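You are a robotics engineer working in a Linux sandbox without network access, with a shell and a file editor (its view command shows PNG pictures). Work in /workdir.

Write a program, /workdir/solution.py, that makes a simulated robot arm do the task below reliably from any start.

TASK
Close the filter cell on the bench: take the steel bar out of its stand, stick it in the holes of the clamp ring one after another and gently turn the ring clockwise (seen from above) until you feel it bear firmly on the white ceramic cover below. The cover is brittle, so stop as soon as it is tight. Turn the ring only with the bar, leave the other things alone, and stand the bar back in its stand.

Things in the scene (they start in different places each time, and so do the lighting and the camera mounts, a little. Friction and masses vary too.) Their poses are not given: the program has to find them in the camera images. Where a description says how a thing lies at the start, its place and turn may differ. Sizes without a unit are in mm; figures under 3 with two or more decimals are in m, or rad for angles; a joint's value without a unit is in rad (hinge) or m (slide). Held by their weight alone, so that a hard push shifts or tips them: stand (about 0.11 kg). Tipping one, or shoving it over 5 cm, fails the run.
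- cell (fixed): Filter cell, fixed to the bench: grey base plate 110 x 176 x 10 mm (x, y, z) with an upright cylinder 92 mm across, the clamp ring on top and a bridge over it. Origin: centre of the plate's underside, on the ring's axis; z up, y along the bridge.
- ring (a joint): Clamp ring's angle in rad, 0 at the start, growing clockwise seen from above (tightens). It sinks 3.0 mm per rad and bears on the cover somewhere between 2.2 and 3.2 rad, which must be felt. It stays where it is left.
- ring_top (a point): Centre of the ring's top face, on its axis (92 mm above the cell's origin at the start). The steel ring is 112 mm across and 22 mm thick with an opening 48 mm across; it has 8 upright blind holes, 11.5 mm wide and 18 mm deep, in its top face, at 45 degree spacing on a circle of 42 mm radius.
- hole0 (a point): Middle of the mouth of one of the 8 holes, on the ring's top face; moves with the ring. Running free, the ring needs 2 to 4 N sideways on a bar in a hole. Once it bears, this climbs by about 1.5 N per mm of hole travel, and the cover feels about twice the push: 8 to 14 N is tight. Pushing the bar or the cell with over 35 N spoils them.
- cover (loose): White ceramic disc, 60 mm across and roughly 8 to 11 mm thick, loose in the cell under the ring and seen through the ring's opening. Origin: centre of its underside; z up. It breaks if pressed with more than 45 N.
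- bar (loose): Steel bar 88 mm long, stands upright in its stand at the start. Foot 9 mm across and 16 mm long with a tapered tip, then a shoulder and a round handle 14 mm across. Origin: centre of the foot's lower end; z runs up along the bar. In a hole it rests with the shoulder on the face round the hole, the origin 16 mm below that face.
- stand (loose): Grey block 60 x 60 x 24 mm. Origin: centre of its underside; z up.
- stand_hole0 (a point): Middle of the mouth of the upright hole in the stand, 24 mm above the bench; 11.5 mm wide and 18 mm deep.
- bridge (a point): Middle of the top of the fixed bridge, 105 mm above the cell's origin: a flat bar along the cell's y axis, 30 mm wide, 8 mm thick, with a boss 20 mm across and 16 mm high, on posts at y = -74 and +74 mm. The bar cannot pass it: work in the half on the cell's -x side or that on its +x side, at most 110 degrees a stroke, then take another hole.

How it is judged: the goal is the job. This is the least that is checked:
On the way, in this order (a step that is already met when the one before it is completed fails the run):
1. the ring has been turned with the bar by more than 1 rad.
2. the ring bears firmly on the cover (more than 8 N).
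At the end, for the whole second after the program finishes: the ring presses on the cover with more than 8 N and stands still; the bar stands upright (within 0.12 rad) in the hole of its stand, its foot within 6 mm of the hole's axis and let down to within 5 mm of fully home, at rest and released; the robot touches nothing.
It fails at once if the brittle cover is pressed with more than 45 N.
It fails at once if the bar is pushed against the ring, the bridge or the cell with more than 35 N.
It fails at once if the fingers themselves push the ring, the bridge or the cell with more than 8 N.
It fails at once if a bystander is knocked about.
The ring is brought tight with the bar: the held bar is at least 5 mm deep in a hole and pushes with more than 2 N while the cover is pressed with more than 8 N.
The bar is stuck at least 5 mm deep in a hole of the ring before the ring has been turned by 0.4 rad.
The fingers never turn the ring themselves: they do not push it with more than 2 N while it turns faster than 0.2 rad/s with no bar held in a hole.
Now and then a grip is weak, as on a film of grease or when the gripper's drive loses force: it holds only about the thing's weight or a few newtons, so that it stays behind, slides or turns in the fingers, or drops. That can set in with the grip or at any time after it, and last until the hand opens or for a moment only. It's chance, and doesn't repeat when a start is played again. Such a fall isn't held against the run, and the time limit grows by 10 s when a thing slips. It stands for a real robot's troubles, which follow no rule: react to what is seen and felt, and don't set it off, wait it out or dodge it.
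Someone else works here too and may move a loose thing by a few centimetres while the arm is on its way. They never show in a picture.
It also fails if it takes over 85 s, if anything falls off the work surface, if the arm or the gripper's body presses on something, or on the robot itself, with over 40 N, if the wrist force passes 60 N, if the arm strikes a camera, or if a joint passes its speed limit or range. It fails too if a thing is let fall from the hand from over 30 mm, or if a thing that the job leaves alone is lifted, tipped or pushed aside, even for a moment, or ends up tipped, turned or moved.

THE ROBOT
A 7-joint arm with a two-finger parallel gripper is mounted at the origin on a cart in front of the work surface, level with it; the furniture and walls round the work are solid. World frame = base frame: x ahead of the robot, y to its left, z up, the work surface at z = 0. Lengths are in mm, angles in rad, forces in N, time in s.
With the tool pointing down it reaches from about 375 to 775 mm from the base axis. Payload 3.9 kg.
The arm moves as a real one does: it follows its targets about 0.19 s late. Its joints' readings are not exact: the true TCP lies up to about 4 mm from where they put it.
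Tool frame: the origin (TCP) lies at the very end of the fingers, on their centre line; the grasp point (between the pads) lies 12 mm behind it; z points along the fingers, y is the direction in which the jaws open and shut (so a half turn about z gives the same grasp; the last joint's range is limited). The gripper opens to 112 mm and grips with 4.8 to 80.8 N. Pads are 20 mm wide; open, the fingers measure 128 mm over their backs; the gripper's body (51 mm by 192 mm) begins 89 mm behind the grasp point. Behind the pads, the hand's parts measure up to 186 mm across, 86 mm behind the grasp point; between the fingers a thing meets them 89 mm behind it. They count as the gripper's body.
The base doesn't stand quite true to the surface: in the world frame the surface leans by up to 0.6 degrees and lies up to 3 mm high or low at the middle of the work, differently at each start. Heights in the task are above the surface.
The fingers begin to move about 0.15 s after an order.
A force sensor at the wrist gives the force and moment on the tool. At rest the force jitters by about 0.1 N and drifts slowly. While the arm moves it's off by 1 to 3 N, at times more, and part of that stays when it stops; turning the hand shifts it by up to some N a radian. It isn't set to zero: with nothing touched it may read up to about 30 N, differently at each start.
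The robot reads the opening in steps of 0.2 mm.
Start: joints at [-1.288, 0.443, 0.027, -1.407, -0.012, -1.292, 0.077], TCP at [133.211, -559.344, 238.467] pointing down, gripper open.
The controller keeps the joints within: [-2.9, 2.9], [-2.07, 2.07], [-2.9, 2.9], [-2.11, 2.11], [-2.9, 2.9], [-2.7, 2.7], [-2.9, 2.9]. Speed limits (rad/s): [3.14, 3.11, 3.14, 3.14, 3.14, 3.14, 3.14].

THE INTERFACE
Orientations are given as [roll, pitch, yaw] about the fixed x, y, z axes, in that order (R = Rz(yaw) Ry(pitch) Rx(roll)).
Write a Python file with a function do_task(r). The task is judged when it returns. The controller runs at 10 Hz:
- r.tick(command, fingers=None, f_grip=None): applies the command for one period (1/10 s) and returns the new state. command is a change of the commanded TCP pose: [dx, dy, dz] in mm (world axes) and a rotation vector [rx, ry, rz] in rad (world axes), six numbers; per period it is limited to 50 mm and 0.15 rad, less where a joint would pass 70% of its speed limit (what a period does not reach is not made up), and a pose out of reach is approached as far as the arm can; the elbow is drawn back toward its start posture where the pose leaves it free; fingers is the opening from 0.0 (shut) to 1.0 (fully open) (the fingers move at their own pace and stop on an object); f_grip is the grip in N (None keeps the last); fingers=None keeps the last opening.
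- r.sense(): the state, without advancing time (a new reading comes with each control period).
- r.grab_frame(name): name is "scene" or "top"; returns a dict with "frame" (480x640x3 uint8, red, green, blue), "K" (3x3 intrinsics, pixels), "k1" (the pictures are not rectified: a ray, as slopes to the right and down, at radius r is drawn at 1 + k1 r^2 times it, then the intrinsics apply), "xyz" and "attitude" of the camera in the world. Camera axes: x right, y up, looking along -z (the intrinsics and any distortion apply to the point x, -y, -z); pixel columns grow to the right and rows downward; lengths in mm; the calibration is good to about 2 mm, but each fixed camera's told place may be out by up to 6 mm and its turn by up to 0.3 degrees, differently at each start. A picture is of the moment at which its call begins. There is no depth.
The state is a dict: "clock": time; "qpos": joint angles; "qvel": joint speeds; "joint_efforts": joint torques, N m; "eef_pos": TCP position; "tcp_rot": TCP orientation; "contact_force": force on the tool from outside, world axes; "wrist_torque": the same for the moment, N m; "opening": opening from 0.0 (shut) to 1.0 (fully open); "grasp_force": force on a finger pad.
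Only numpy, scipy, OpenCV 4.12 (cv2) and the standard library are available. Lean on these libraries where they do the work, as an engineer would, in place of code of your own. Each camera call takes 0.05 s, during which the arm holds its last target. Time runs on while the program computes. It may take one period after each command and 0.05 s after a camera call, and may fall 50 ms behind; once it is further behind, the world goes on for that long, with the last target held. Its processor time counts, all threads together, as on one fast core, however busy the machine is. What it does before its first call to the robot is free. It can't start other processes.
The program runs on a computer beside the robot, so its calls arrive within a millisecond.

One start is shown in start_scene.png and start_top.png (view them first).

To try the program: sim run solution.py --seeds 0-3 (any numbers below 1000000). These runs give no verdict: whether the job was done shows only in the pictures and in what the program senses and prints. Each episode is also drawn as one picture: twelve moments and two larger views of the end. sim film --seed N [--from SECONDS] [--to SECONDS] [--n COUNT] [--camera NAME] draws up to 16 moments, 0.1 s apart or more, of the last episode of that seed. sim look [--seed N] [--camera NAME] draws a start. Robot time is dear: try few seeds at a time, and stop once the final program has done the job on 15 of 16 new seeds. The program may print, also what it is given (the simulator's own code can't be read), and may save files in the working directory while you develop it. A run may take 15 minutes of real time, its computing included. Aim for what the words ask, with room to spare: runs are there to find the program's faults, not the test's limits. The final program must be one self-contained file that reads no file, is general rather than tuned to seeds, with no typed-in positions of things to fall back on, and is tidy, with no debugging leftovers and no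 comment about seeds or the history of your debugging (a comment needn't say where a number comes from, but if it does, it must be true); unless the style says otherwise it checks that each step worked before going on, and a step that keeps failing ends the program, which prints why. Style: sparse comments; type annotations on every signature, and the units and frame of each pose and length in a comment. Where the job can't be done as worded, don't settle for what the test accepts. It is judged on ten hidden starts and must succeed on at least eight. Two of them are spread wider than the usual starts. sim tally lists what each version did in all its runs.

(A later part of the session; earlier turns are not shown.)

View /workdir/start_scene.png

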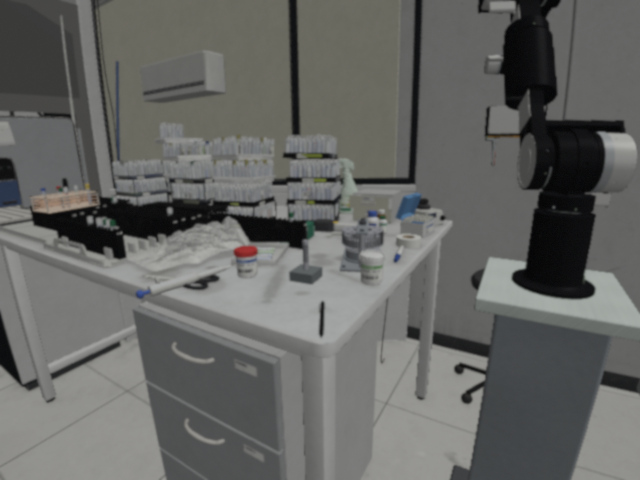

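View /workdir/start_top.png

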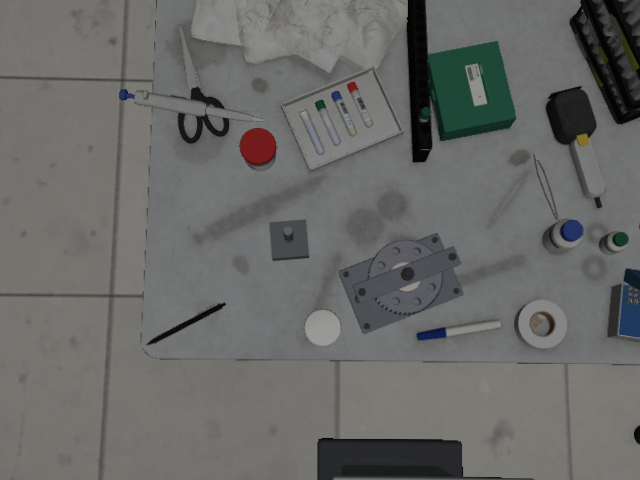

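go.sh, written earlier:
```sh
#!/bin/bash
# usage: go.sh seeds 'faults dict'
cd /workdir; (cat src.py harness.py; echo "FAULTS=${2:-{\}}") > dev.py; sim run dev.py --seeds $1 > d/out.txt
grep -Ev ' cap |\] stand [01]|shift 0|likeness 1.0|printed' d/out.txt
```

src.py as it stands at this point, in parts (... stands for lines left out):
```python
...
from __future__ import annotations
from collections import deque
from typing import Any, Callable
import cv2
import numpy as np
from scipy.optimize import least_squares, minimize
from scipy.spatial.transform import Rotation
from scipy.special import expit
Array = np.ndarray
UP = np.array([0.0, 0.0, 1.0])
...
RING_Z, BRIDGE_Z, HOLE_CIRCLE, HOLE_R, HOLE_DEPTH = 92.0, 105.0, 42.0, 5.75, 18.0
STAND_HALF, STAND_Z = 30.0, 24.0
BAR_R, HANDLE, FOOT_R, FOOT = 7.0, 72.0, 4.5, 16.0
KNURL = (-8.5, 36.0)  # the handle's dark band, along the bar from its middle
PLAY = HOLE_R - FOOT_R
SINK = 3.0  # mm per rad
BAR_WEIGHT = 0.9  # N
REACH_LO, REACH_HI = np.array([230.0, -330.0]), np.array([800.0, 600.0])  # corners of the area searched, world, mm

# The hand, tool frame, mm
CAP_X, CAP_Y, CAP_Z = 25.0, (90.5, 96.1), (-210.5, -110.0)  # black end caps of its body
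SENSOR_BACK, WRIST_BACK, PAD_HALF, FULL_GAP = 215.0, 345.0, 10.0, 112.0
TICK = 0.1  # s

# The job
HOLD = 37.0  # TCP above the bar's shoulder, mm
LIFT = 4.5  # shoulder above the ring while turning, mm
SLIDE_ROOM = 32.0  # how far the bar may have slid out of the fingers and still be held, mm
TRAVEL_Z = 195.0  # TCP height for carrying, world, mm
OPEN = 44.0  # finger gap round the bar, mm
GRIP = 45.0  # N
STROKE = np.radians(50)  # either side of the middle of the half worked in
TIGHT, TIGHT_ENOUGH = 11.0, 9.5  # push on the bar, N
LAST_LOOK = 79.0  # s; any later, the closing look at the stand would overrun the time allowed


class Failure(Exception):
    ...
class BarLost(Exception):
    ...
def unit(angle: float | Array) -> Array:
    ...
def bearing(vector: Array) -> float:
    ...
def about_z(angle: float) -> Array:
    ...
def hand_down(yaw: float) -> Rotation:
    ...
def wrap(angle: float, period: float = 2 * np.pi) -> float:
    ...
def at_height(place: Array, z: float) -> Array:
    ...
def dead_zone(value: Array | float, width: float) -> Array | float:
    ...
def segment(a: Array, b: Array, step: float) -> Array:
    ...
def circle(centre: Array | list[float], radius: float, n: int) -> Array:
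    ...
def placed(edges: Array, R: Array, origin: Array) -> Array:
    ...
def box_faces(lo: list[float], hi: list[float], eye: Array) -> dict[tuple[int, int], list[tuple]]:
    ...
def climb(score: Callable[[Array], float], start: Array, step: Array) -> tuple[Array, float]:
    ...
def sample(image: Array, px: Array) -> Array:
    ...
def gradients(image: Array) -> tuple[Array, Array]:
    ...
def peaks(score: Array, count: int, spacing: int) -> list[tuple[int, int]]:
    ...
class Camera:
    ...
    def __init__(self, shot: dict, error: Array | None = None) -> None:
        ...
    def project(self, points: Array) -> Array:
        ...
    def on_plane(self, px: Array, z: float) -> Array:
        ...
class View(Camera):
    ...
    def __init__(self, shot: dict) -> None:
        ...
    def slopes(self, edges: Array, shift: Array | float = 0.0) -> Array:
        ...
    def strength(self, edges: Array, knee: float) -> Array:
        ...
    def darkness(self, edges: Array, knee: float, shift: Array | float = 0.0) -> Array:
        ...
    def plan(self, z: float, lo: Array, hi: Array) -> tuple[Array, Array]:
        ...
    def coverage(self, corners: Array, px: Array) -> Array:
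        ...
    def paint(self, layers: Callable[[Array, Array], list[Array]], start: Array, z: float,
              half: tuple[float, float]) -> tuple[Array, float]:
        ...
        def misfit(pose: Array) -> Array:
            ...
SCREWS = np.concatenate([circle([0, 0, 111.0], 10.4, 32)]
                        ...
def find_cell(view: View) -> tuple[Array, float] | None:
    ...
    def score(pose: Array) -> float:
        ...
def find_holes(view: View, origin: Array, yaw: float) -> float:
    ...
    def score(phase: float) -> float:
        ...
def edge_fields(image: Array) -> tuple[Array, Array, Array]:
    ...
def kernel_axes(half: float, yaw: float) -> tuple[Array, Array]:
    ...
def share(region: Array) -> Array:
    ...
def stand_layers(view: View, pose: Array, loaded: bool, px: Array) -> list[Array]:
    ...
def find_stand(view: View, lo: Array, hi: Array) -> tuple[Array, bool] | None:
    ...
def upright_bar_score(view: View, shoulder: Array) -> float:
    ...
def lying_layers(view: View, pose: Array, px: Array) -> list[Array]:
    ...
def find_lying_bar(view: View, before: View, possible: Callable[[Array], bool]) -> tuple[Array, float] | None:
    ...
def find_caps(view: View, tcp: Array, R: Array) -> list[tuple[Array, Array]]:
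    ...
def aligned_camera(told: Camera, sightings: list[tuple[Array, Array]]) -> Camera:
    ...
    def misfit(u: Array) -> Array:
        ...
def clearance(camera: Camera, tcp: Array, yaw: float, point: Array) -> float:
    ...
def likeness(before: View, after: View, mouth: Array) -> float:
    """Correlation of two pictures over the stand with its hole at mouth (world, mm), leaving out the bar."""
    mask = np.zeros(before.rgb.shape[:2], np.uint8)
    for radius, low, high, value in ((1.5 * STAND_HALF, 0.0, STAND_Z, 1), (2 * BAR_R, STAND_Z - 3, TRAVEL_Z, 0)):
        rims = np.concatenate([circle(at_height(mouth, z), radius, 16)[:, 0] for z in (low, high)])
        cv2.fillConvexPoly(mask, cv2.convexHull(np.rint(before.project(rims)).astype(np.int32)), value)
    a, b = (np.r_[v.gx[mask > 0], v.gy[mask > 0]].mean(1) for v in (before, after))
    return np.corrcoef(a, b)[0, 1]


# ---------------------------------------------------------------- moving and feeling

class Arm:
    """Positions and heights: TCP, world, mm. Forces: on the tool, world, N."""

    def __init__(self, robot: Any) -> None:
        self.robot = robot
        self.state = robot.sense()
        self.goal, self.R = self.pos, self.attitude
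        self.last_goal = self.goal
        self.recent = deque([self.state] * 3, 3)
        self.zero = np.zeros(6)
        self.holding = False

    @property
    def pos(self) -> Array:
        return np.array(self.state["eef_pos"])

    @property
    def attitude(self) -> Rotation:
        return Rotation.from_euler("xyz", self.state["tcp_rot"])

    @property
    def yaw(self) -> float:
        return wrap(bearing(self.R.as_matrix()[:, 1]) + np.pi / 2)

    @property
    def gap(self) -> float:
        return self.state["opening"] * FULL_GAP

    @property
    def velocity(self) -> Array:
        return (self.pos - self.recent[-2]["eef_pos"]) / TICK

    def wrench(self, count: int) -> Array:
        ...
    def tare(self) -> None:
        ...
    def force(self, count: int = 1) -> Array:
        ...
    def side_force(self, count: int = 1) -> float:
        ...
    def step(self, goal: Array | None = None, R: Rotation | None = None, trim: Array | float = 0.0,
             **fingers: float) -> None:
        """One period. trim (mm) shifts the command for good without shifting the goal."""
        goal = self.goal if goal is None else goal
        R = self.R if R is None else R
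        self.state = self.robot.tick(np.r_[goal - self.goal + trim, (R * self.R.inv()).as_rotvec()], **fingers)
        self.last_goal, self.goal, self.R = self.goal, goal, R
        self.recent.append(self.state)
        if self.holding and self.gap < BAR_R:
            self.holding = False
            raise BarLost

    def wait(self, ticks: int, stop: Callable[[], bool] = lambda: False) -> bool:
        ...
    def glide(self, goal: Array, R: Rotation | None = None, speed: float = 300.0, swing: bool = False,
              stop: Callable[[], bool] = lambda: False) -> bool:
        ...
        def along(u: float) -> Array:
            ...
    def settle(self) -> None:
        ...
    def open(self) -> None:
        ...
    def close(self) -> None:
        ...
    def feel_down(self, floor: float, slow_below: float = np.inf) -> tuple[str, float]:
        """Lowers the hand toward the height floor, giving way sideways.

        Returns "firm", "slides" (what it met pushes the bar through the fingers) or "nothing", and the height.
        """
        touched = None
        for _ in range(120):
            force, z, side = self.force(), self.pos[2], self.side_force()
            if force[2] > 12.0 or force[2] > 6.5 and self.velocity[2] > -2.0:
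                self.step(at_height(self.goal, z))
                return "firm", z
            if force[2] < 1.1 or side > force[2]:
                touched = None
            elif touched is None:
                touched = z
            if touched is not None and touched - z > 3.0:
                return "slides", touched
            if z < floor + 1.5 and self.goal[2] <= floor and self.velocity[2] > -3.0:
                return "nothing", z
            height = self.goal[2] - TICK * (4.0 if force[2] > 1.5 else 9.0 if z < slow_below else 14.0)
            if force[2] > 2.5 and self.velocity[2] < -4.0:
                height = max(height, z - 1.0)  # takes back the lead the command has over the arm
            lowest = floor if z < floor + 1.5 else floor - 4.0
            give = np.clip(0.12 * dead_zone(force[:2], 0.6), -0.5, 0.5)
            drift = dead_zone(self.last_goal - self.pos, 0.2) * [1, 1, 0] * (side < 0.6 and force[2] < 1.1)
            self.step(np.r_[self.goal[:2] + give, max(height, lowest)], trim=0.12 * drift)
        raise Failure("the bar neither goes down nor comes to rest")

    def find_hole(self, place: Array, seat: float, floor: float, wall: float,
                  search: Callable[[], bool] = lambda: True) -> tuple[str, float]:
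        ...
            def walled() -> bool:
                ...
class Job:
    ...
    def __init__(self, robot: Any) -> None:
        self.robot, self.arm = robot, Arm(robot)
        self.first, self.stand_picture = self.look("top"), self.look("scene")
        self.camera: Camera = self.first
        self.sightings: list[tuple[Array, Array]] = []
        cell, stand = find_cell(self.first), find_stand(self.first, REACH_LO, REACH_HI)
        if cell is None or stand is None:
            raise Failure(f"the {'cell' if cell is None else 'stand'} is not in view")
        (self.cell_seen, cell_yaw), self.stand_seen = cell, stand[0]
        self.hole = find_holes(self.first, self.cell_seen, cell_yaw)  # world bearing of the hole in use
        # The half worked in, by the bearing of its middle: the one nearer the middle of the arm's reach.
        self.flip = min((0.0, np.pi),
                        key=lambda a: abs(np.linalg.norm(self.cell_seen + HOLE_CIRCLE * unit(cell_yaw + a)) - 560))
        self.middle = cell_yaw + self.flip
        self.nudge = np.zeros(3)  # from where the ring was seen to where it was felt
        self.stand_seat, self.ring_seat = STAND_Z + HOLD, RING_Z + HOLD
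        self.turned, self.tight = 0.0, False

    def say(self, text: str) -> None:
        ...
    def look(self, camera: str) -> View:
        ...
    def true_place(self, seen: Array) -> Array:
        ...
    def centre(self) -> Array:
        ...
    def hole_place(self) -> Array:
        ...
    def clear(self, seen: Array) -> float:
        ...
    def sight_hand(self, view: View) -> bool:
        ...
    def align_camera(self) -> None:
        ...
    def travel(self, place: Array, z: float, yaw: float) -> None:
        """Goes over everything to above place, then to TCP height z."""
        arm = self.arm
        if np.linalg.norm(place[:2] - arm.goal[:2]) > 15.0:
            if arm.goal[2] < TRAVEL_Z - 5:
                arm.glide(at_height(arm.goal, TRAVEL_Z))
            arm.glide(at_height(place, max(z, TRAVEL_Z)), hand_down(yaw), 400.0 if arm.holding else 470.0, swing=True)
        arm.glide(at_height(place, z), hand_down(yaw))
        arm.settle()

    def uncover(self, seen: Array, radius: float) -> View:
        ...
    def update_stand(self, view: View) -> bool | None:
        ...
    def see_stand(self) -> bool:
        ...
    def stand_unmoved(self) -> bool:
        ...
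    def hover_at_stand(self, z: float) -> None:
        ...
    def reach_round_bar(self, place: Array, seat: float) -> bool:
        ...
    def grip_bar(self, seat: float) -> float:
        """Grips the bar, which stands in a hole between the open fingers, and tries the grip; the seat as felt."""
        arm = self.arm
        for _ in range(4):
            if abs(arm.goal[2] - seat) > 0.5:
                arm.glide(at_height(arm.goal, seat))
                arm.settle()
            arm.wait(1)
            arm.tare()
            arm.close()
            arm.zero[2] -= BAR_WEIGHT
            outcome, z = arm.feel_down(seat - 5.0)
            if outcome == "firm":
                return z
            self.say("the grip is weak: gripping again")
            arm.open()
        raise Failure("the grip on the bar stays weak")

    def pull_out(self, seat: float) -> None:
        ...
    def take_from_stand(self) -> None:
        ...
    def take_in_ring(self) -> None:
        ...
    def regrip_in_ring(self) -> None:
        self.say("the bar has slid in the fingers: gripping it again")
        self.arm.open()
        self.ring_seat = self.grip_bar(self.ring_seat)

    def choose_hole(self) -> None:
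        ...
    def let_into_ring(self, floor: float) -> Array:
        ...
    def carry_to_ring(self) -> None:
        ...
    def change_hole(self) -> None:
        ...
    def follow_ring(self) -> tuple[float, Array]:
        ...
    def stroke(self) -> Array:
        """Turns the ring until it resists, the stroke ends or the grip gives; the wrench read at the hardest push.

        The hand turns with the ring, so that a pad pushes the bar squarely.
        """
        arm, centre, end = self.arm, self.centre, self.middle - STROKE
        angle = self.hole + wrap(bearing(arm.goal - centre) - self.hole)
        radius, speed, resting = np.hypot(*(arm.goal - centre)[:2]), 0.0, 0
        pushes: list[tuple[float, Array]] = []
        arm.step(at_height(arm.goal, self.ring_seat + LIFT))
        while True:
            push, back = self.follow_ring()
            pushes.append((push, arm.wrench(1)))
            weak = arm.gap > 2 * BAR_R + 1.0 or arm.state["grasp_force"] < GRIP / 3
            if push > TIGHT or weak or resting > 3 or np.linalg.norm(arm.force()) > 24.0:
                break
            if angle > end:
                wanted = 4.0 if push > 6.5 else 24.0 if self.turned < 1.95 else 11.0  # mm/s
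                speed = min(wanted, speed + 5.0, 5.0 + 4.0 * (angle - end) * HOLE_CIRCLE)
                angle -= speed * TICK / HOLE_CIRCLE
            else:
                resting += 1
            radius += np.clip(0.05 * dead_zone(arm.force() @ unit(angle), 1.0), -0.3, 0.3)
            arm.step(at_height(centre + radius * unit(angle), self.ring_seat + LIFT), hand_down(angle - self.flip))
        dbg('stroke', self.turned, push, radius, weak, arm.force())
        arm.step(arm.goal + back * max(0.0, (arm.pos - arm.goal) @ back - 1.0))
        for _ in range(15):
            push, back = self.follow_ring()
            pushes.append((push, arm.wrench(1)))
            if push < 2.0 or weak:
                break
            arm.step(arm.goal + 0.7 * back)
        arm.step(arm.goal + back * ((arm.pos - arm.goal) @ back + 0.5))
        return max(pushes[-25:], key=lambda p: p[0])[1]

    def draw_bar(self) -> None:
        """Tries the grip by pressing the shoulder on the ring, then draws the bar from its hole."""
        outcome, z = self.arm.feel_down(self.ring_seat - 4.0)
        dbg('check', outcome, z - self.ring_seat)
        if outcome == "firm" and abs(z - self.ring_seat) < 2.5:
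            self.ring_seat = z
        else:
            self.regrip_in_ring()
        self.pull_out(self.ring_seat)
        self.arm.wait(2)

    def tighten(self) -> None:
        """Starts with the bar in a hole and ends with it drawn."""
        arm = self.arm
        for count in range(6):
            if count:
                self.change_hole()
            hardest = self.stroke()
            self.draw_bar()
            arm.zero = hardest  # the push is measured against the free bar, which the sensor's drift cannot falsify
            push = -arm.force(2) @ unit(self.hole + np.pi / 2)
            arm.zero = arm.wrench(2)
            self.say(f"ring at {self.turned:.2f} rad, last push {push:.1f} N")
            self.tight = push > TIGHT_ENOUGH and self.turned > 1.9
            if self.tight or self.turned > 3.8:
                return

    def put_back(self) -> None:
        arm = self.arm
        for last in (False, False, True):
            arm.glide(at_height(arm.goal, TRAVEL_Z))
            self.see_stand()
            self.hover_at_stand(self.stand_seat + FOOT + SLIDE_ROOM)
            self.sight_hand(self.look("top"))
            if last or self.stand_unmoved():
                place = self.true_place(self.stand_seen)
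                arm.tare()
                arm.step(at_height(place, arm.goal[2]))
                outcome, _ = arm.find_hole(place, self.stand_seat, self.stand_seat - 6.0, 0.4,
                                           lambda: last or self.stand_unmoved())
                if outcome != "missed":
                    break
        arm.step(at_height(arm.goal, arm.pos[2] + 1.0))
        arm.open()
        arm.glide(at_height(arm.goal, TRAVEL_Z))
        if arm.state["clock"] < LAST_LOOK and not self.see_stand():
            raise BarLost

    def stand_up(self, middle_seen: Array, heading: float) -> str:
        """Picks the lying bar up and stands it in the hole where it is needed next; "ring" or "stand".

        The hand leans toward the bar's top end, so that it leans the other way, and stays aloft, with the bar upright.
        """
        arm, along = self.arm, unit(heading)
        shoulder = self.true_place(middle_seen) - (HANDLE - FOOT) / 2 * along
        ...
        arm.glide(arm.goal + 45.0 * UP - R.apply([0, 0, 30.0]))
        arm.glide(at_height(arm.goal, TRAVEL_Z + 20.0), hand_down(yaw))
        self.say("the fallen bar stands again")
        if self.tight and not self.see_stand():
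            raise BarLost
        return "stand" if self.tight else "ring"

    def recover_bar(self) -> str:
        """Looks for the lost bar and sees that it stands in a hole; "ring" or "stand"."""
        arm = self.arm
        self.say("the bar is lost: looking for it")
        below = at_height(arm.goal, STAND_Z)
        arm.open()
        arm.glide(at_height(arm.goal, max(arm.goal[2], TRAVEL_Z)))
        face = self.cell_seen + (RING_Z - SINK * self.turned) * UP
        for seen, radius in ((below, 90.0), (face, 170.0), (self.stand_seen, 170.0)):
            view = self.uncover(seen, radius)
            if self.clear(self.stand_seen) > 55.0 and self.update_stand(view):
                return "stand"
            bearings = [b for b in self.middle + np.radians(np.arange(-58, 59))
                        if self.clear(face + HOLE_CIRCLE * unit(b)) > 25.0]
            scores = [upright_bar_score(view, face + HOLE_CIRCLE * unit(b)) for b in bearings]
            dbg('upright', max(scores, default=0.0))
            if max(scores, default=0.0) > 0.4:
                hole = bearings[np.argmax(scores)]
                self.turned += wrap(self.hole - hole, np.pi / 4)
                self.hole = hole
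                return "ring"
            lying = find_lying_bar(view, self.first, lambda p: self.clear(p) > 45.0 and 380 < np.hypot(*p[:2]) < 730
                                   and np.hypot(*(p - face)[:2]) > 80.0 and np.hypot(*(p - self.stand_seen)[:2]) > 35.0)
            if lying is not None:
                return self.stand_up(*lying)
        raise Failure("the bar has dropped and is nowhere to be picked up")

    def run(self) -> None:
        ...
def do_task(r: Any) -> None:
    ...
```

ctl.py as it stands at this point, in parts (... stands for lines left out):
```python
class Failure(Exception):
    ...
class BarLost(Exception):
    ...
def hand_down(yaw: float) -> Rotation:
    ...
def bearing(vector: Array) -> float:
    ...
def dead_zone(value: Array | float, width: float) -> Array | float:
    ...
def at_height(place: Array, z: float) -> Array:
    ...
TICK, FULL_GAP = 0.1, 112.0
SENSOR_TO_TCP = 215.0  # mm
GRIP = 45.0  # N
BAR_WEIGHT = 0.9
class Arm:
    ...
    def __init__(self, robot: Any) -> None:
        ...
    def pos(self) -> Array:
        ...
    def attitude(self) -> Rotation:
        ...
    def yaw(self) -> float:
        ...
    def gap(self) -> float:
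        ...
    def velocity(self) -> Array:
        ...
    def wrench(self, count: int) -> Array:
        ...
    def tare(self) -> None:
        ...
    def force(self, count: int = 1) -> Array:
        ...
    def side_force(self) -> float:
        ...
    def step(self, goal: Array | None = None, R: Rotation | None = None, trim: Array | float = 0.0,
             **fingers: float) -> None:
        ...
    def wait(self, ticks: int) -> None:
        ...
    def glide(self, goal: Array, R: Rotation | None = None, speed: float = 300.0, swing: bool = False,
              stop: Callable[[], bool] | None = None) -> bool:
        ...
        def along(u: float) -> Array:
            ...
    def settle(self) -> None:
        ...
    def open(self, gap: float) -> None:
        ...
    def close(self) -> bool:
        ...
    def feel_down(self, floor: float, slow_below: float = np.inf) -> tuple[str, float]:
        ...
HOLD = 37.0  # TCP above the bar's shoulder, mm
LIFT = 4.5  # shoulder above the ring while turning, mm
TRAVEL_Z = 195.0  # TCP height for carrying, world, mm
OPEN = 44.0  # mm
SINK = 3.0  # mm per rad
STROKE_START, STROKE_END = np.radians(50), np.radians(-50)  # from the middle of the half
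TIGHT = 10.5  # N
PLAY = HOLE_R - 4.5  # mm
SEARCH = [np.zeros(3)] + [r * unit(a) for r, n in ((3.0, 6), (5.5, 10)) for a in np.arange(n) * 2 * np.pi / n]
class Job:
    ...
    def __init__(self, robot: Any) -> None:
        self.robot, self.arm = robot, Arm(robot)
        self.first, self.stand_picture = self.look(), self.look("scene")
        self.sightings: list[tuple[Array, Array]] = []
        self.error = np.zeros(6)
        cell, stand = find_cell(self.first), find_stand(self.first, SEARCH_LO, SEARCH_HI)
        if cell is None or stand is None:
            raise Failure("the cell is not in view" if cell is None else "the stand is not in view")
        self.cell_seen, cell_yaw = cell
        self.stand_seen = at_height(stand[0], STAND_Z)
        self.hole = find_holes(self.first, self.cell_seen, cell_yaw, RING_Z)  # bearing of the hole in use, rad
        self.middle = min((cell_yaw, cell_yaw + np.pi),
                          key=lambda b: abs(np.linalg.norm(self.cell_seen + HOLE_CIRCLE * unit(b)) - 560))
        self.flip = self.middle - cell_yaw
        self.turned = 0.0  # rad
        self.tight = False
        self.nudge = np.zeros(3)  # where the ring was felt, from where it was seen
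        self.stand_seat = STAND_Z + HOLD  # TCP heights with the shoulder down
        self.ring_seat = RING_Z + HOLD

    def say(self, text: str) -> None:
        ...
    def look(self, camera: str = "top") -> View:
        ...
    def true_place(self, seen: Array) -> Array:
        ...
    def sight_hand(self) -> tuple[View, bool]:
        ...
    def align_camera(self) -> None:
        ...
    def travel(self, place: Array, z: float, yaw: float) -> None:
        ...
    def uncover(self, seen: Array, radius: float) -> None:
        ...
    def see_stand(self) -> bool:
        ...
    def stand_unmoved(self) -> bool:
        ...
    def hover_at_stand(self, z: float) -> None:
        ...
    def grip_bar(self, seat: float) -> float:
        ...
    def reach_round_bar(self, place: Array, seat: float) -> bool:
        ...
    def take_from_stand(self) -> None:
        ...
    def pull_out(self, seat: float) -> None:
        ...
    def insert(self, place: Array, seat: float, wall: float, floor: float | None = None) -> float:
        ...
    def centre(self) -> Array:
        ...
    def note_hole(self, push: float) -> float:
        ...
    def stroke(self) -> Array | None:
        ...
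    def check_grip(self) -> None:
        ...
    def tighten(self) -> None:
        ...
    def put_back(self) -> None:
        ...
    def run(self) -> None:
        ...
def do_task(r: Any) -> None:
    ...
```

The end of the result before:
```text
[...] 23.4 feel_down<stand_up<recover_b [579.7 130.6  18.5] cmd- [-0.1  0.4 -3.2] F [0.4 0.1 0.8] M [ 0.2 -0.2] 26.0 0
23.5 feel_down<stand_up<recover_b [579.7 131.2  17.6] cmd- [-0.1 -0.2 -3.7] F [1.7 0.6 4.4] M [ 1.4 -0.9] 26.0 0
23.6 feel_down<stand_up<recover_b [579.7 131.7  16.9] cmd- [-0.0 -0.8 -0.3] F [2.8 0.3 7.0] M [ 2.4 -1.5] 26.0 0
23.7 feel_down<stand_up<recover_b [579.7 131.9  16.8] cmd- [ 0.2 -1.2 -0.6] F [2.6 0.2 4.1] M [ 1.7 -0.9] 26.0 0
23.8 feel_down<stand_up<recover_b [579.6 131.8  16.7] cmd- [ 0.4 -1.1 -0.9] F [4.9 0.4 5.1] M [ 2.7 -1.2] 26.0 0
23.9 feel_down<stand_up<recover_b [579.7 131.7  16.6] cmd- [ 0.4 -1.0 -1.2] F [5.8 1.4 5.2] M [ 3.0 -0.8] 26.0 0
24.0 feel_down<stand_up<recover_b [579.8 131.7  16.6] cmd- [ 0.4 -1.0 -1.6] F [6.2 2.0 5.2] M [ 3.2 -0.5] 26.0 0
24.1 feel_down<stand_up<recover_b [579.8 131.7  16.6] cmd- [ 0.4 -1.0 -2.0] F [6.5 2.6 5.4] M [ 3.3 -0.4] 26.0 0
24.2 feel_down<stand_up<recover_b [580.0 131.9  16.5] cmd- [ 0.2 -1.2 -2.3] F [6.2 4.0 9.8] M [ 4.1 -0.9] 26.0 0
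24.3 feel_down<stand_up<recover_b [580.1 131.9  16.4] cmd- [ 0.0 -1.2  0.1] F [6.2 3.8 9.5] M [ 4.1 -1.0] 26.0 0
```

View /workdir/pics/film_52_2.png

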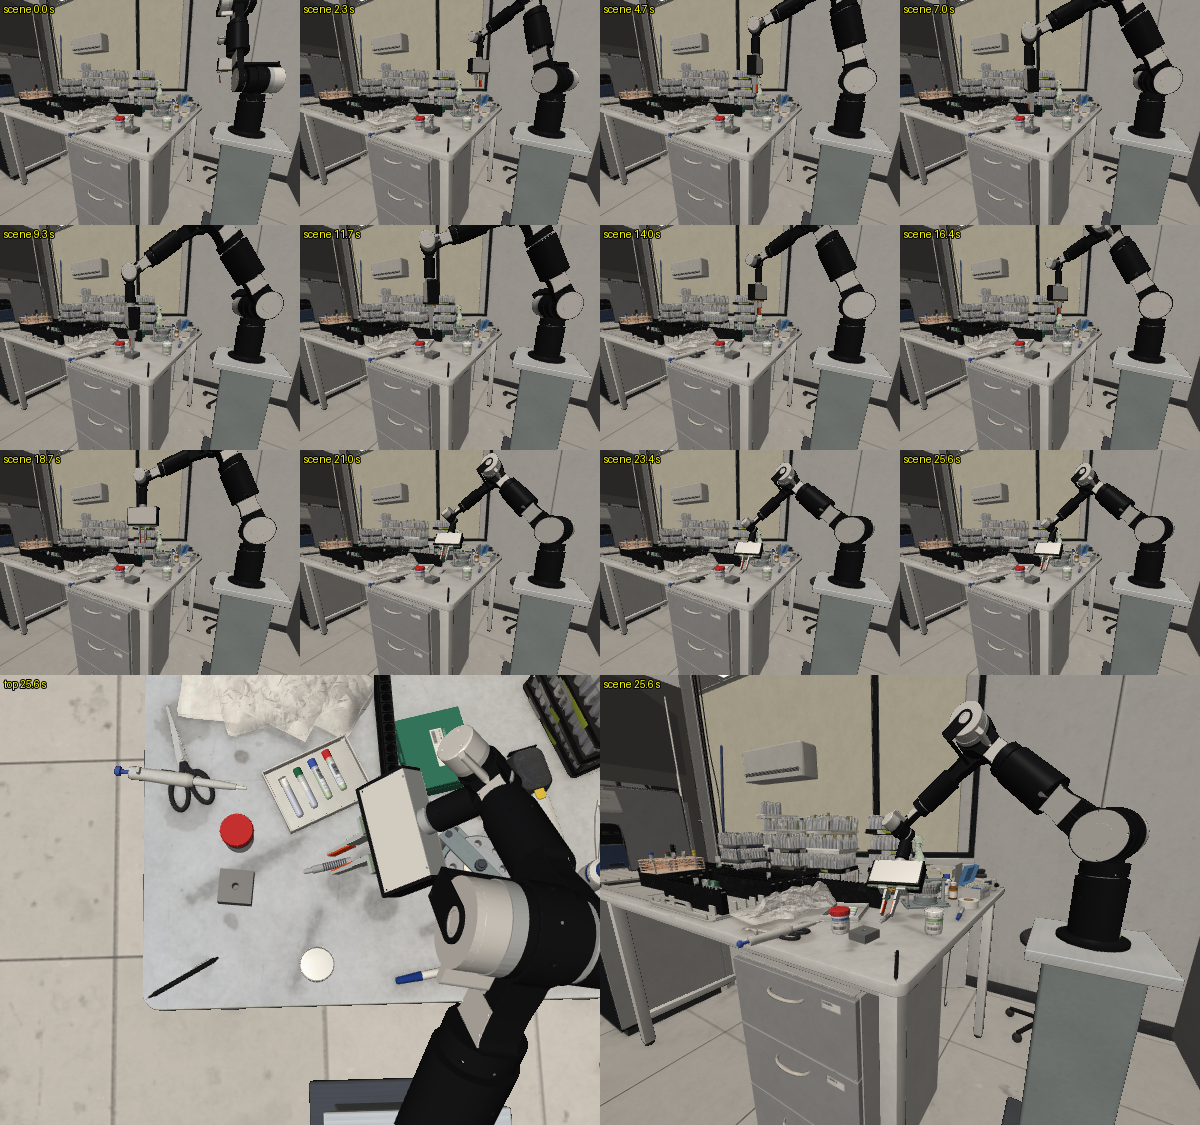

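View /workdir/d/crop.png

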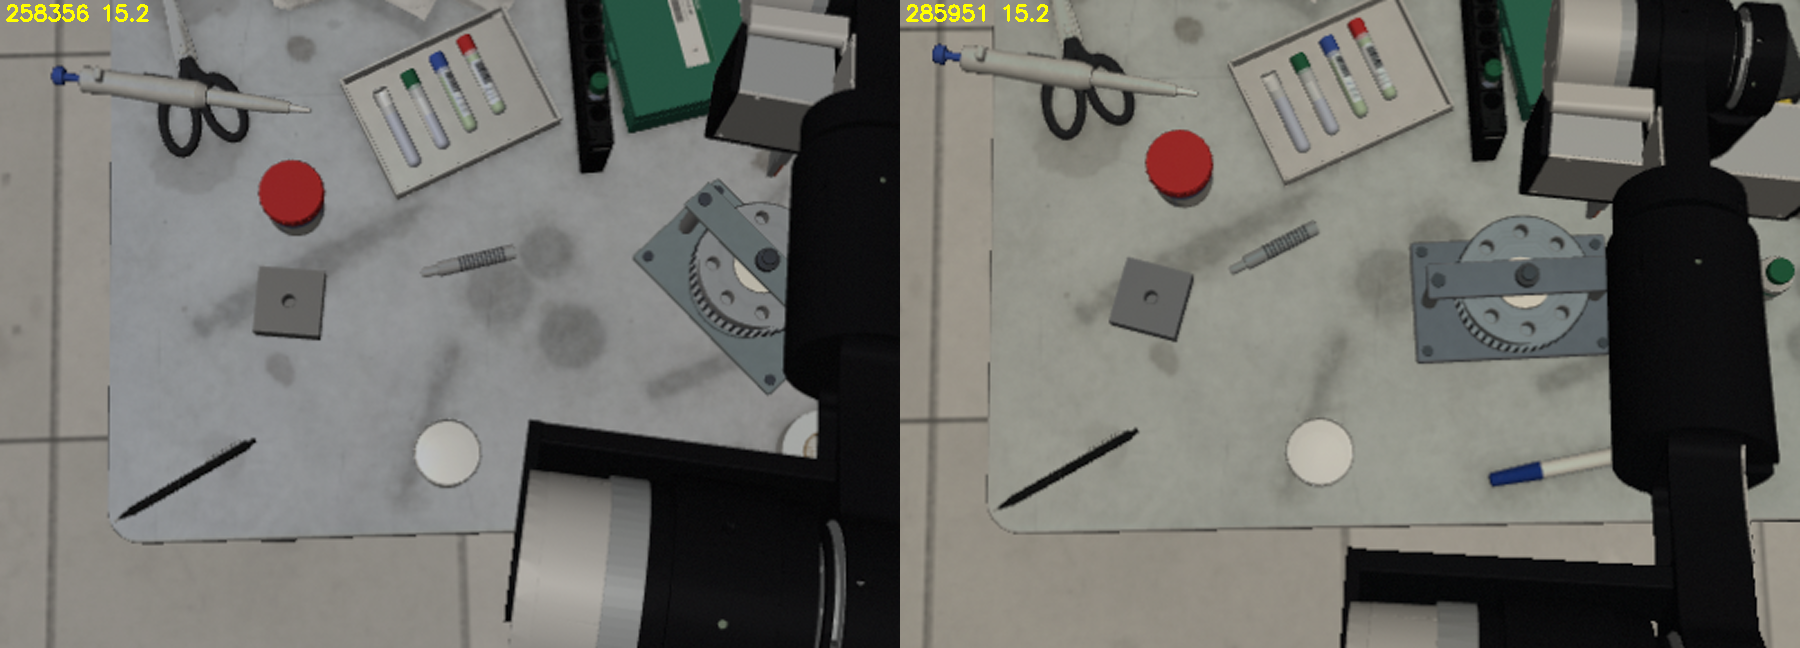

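```bash
cd /workdir; python3 - <<'E'
s=open('src.py').read()
def rep(a,b):
    global s
    assert s.count(a)==1,(s.count(a),a)
    s=s.replace(a,b)
rep("HOLD = 37.0","HOLD = 38.0")
rep("GRIP = 45.0  # N","GRIP, HARD_GRIP = 45.0, 80.0  # N")
rep('''    @property
    def velocity(self)''','''    @property
    def weak(self) -> bool:
        return self.holding and (self.state["grasp_force"] < 0.7 * GRIP or self.gap > 2 * BAR_R + 1.0)

    @property
    def velocity(self)''')
rep('''        R = self.R if R is None else R
        self.state =''','''        R = self.R if R is None else R
        if self.weak:
            fingers["f_grip"] = HARD_GRIP
        self.state =''')
rep('''            if z < floor + 1.5 and self.goal[2] <= floor and self.velocity[2] > -3.0:
                return "nothing", z
''','''            lowest = floor if z < floor + 1.5 else floor - 4.0  # a sticking joint needs a longer lead
            if self.goal[2] <= lowest and self.velocity[2] > -3.0:
                return "nothing", z
''')
rep("            lowest = floor if z < floor + 1.5 else floor - 4.0\n","")
rep('''        self.flip = min((0.0, np.pi),
                        key=lambda a: abs(np.linalg.norm(self.cell_seen + HOLE_CIRCLE * unit(cell_yaw + a)) - 560))
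        self.middle = cell_yaw + self.flip
''','''        self.middle = min((cell_yaw, cell_yaw + np.pi),
                          key=lambda b: abs(np.linalg.norm(self.cell_seen + HOLE_CIRCLE * unit(b)) - 560))
        # A hole's bearing less the hand's yaw there: the half turn that keeps the last joint near its middle.
        self.flip = np.pi * round((self.middle - bearing(self.cell_seen)) / np.pi)
''')
rep('''                arm.glide(at_height(arm.goal, TRAVEL_Z))
            arm.glide(at_height(place, max''','''                arm.glide(at_height(arm.goal, TRAVEL_Z))
            if abs(yaw - arm.yaw) > 2.8:  # the short way round could run the last joint into its stop
                arm.glide(arm.goal, hand_down(arm.yaw + np.sign(yaw - arm.yaw)))
            arm.glide(at_height(place, max''')
rep('''            if outcome == "firm":
                return z
''','''            if outcome == "firm" and not arm.weak:
                return z
''')
rep('''            weak = arm.gap > 2 * BAR_R + 1.0 or arm.state["grasp_force"] < GRIP / 3
            if push > TIGHT or weak or''','''            if push > TIGHT or arm.weak or''')
rep("radius, weak, arm.force())","radius, arm.weak, arm.force())")
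rep("            if push < 2.0 or weak:","            if push < 2.0:")
rep('''        if outcome == "firm" and abs(z - self.ring_seat) < 2.5:''','''        if outcome == "firm" and abs(z - self.ring_seat) < 2.5 and not self.arm.weak:''')
rep('''self.say("the bar has slid in the fingers: gripping it again")''','''self.say("the grip has given way: gripping again")''')
rep('''        for count in range(6):
            if count:
                self.change_hole()
            hardest = self.stroke()
''','''        for _ in range(8):
            hardest = self.stroke()
            if arm.weak:
                self.regrip_in_ring()
                continue
''')
rep('''            if self.tight or self.turned > 3.8:
                return
''','''            if self.tight or self.turned > 3.8:
                return
            self.change_hole()
        raise Failure("the strokes do not get the ring round")
''')
a=s.index("    def stand_up("); b=s.index("    def recover_bar")
s=s[:a]+'''    def room_to_lean(self, grasp: Array, heading: float, lean: float) -> bool:
        """Whether the arm reaches grasp, and the hand's body clears the cell, leaning by lean toward heading."""
        along = unit(heading)
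        back, under = np.sin(lean) * along + np.cos(lean) * UP, np.cos(lean) * along - np.sin(lean) * UP
        body = np.array([at_height(grasp, 0.0) + b * back + u * under + w * np.cross(UP, along) for b in range(98, 211, 14)
                         for u in (-CAP_X, 0.0, CAP_X) for w in np.linspace(-CAP_Y[1], CAP_Y[1], 13)])
        x, y, z = np.abs((body - self.centre) @ about_z(self.middle)).T
        cell = (np.hypot(x, y) < 62) & (z < 97) | (x < 21) & (y < 90) & (z < 114) | (np.hypot(x, y) < 18) & (z < 126)
        return 385 < np.hypot(*(grasp + WRIST_BACK * back)[:2]) < 740 and not cell.any()

    def pick_up(self, middle: Array, heading: float) -> tuple[float, Array]:
        """Grips the lying bar with the hand leaning toward its top end, and lifts it.

        Returns the lean and where the bar's shoulder is (tool frame, mm).
        """
        arm, along = self.arm, unit(heading)
        shoulder = middle - (HANDLE - FOOT) / 2 * along
        grasp = shoulder + 47.0 * along
        lean = next((a for a in np.radians([30, 20, 10]) if self.room_to_lean(grasp, heading, a)), None)
        if lean is None:
            raise Failure("the hand has no room at the fallen bar")
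        yaw = bearing(grasp) + wrap(heading - bearing(grasp), np.pi)
        R = Rotation.from_rotvec(lean * np.cross(UP, along)) * hand_down(yaw)
        corner = PAD_HALF * np.sin(lean)  # of a pad, below the TCP
        self.travel(grasp, TRAVEL_Z, yaw)
        arm.glide(at_height(grasp, 135.0), R)
        for gap in (32.0, 52.0):
            arm.step(fingers=gap / FULL_GAP)
            arm.wait(3)
            arm.tare()
            if arm.glide(at_height(grasp, corner + 32.0), speed=120.0, stop=lambda: arm.force()[2] > 6.0):
                arm.wait(3)
                arm.tare()
                outcome, z = arm.feel_down(corner - 8.0, corner + 8.0)
                dbg('bench', outcome, z - corner, lean, arm.state['qpos'])
                if outcome == "firm" and z < corner + 7.0:
                    arm.step(at_height(arm.goal, z + 2.5))
                    arm.close()
                    held = R.inv().apply(at_height(shoulder, z - corner + BAR_R) - arm.pos) * [1, 0, 1]
                    arm.glide(at_height(arm.goal, 135.0), speed=200.0)
                    arm.glide(at_height(arm.goal, TRAVEL_Z), hand_down(yaw))
                    return lean, held
            arm.step(arm.pos + 20.0 * UP)
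            arm.wait(3)
        raise Failure("the fingers do not get down round the fallen bar")

    def stand_up(self, middle: Array, heading: float) -> str:
        """Picks the lying bar up and stands it in the hole where it is needed next: "ring" or "stand"."""
        arm = self.arm
        lean, held = self.pick_up(middle, heading)
        self.choose_hole()
        mouth = self.true_place(self.stand_seen) if self.tight else at_height(self.hole_place, self.ring_seat - HOLD)
        toward = bearing(mouth) - np.pi / 2  # the heading from which righting the bar swings the wrist out to the left
        yaw = bearing(mouth) + wrap(arm.yaw + toward - heading - bearing(mouth))
        R = Rotation.from_rotvec((lean - np.pi / 2) * np.cross(UP, unit(toward))) * hand_down(yaw)
        seated = mouth - R.apply(held)
        self.travel(seated, TRAVEL_Z + 20.0, yaw)
        arm.glide(seated + (FOOT + 45.0) * UP, R)
        arm.glide(seated + (FOOT + 12.0) * UP)
        arm.settle()
        for point, px in find_caps(self.look("top"), arm.pos, arm.attitude.as_matrix())[:1]:
            seated = seated + point - self.camera.on_plane(px, point[2])
            dbg('tilt fix', point - self.camera.on_plane(px, point[2]), arm.state['qpos'])
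        arm.tare()
        arm.step(at_height(seated, arm.goal[2]))
        arm.find_hole(seated, seated[2], seated[2] - 7.0, np.inf)
        arm.open()
        arm.glide(arm.goal + 45.0 * UP - R.apply([0, 0, 30.0]))
        arm.glide(at_height(arm.goal, TRAVEL_Z + 20.0), hand_down(yaw))
        self.say("the fallen bar stands again")
        if self.tight and not self.see_stand():
            raise BarLost
        return "stand" if self.tight else "ring"

'''+s[b:]
rep("return self.stand_up(*lying)","return self.stand_up(self.true_place(lying[0]), lying[1])")
open('src.py','w').write(s)
h=open('harness.py').read()
h+='''
_su=Job.stand_unmoved; _n=[0]
def _fake(self):
    _n[0]+=1
    if _n[0] in FAULTS.get('moved'+self.robot.key,()):
        print('      FAKE MOVE',_n[0]); self.stand_seen=self.stand_seen+[25,-20,0]; return False
    return _su(self)
Job.stand_unmoved=_fake
'''
open('harness.py','w').write(h)
E
./go.sh 1-4 '{"285951":("carry_to_ring travel",11,18,5),"258356":("carry_to_ring travel",13,18,5),"moved262210":(3,6),"262210":("stroke",70,"weak",300),"284509":("put_back glide",1,18,5)}'
```

```text
seed 1: ran (74.96 s, 1.56 s of it while the program computed)
  peaks (forces smoothed over 0.04 s; joint_speed as a share of its limit): {'wrist_N': 13.11, 'joint_speed': 0.53}
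     10.8 s  bar taken from its stand
          FAULT ('carry_to_ring travel', 11, 18, 5) 11.825 [535. 325. 194.]
     12.5 s  the bar is lost: looking for it
          [15.2] upright 0.23
          [15.2] lying [570.5 229.5   7. ] 0.73 5.24 True
          [15.2] fits [570.02 229.62   5.2 ] 31.09 [570.39 229.01   8.34] 95.43
          [23.9] bench firm 0.34 0.35 [ 0.1   0.82  0.19 -1.42  0.24 -1.01  1.18]
          [30.1] tilt fix [-0.49  0.54  0.  ] [ 0.8   1.01 -0.31 -1.45 -0.75 -1.49  2.43]
          [33.9] feel firm -0.09 [ 0.02 -0.66]
     36.3 s  the fallen bar stands again
          [46.4] stroke 1.62 3.92 41.5 False [ 3.14  2.38 -1.07]
          [47.9] check firm -0.09
     48.8 s  ring at 1.64 rad, last push 3.7 N
          [53.9] feel nothing 4.31 [-0.76 -0.08]
          [58.6] stroke 2.57 11.33 41.63 False [ 2.47 11.06  7.54]
          [60.5] check firm -0.03
     61.4 s  ring at 2.57 rad, last push 11.1 N
          [70.3] feel firm -0.37 [-0.06 -0.08]
     73.4 s  done: the ring is tight and the bar is back in its stand
    log 285951
seed 2: ran (77.99 s, 1.59 s of it while the program computed)
  peaks (forces smoothed over 0.04 s; joint_speed as a share of its limit): {'wrist_N': 21.11, 'joint_speed': 0.4}
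     10.9 s  bar taken from its stand
          FAULT ('carry_to_ring travel', 13, 18, 5) 12.1167 [548. 285. 197.]
     12.8 s  the bar is lost: looking for it
          [15.2] upright 0.13
          [15.2] lying [582.5 136.5   7. ] 0.7 4.89 True
          [15.2] fits [581.99 137.34   4.91] 52.96 [582.19 136.18   8.04] 98.09
          [25.0] bench firm 0.06 0.52 [-0.2   0.8   0.27 -1.53  0.39 -0.98 -2.02]
          [31.4] tilt fix [-0.35  0.36 -0.  ] [ 0.53  0.82 -0.26 -1.62 -0.69 -1.4  -0.69]
          [35.5] feel firm -3.56 [-0.25 -1.12]
     37.7 s  the fallen bar stands again
          [47.4] stroke 1.59 3.12 42.14 False [-3.29 -1.11  2.05]
          [48.7] check firm 0.57
     49.6 s  ring at 1.65 rad, last push 3.2 N
          [54.7] feel nothing 4.34 [-0.84 -0.34]
          [60.6] stroke 3.13 9.0 41.86 False [-9.08 -0.51  5.77]
          [62.3] check firm -0.11
     63.2 s  ring at 3.14 rad, last push 10.3 N
          [73.6] feel firm 0.87 [-0.22 -0.18]
     76.5 s  done: the ring is tight and the bar is back in its stand
    log 258356
seed 3: ran (67.02 s, 1.07 s of it while the program computed)
  peaks (forces smoothed over 0.04 s; joint_speed as a share of its limit): {'wrist_N': 11.79, 'joint_speed': 0.36}
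          FAKE MOVE 3
          [11.8] shift 32.02
     11.8 s  the stand has moved by 32 mm
     17.8 s  bar taken from its stand
          [25.9] feel firm -0.66 [ 0.28 -0.18]
          [29.8] stroke 1.63 1.82 41.0 False [ 1.94  0.04 -0.23]
          [30.9] check firm -0.53
     31.9 s  ring at 1.63 rad, last push 1.4 N
          [37.0] feel nothing 4.45 [-0.49 -0.44]
          FAULT ('stroke', 70, 'weak', 300) 39.85 [573. -73. 127.]
          [40.0] stroke 2.58 2.69 41.8 True [1.53 2.21 1.52]
     40.5 s  the grip has given way: gripping again
          [45.5] stroke 2.86 11.06 42.14 False [10.21  5.03 -2.84]
          [47.5] check firm -0.22
     48.4 s  ring at 2.87 rad, last push 11.1 N
          [49.4] shift 2.44
          FAKE MOVE 6
          [55.2] shift 32.04
     55.2 s  the stand has moved by 32 mm
          [62.7] feel firm -0.68 [-0.12  0.13]
     65.5 s  done: the ring is tight and the bar is back in its stand
    log 262210
seed 4: ran (58.43 s, 0.93 s of it while the program computed)
  peaks (forces smoothed over 0.04 s; joint_speed as a share of its limit): {'wrist_N': 17.54, 'joint_speed': 0.35}
     10.4 s  bar taken from its stand
          [17.9] feel firm 0.18 [0.35 0.01]
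          [21.7] stroke 1.65 1.33 42.14 False [ 1.61  0.11 -1.2 ]
          [22.9] check firm -0.01
     23.8 s  ring at 1.65 rad, last push 3.3 N
          [28.9] feel nothing 4.54 [-0.39  0.07]
          [33.7] stroke 2.59 11.06 41.51 False [ 3.68 10.44  5.13]
          [35.7] check firm -0.11
     36.6 s  ring at 2.60 rad, last push 11.2 N
          FAULT ('put_back glide', 1, 18, 5) 36.5667 [596.  -2. 146.]
     37.3 s  the bar is lost: looking for it
          [39.3] upright 0.62
          [44.1] check firm -0.04
          [53.9] feel firm -0.09 [-0.   -0.18]
     56.9 s  done: the ring is tight and the bar is back in its stand
    log 284509
seed 1 drawn, picture: /workdir/pics/film_56_1.png
seed 2 drawn, picture: /workdir/pics/film_56_2.png
seed 3 drawn, picture: /workdir/pics/film_56_3.png
seed 4 drawn, picture: /workdir/pics/film_56_4.png
4 run
```

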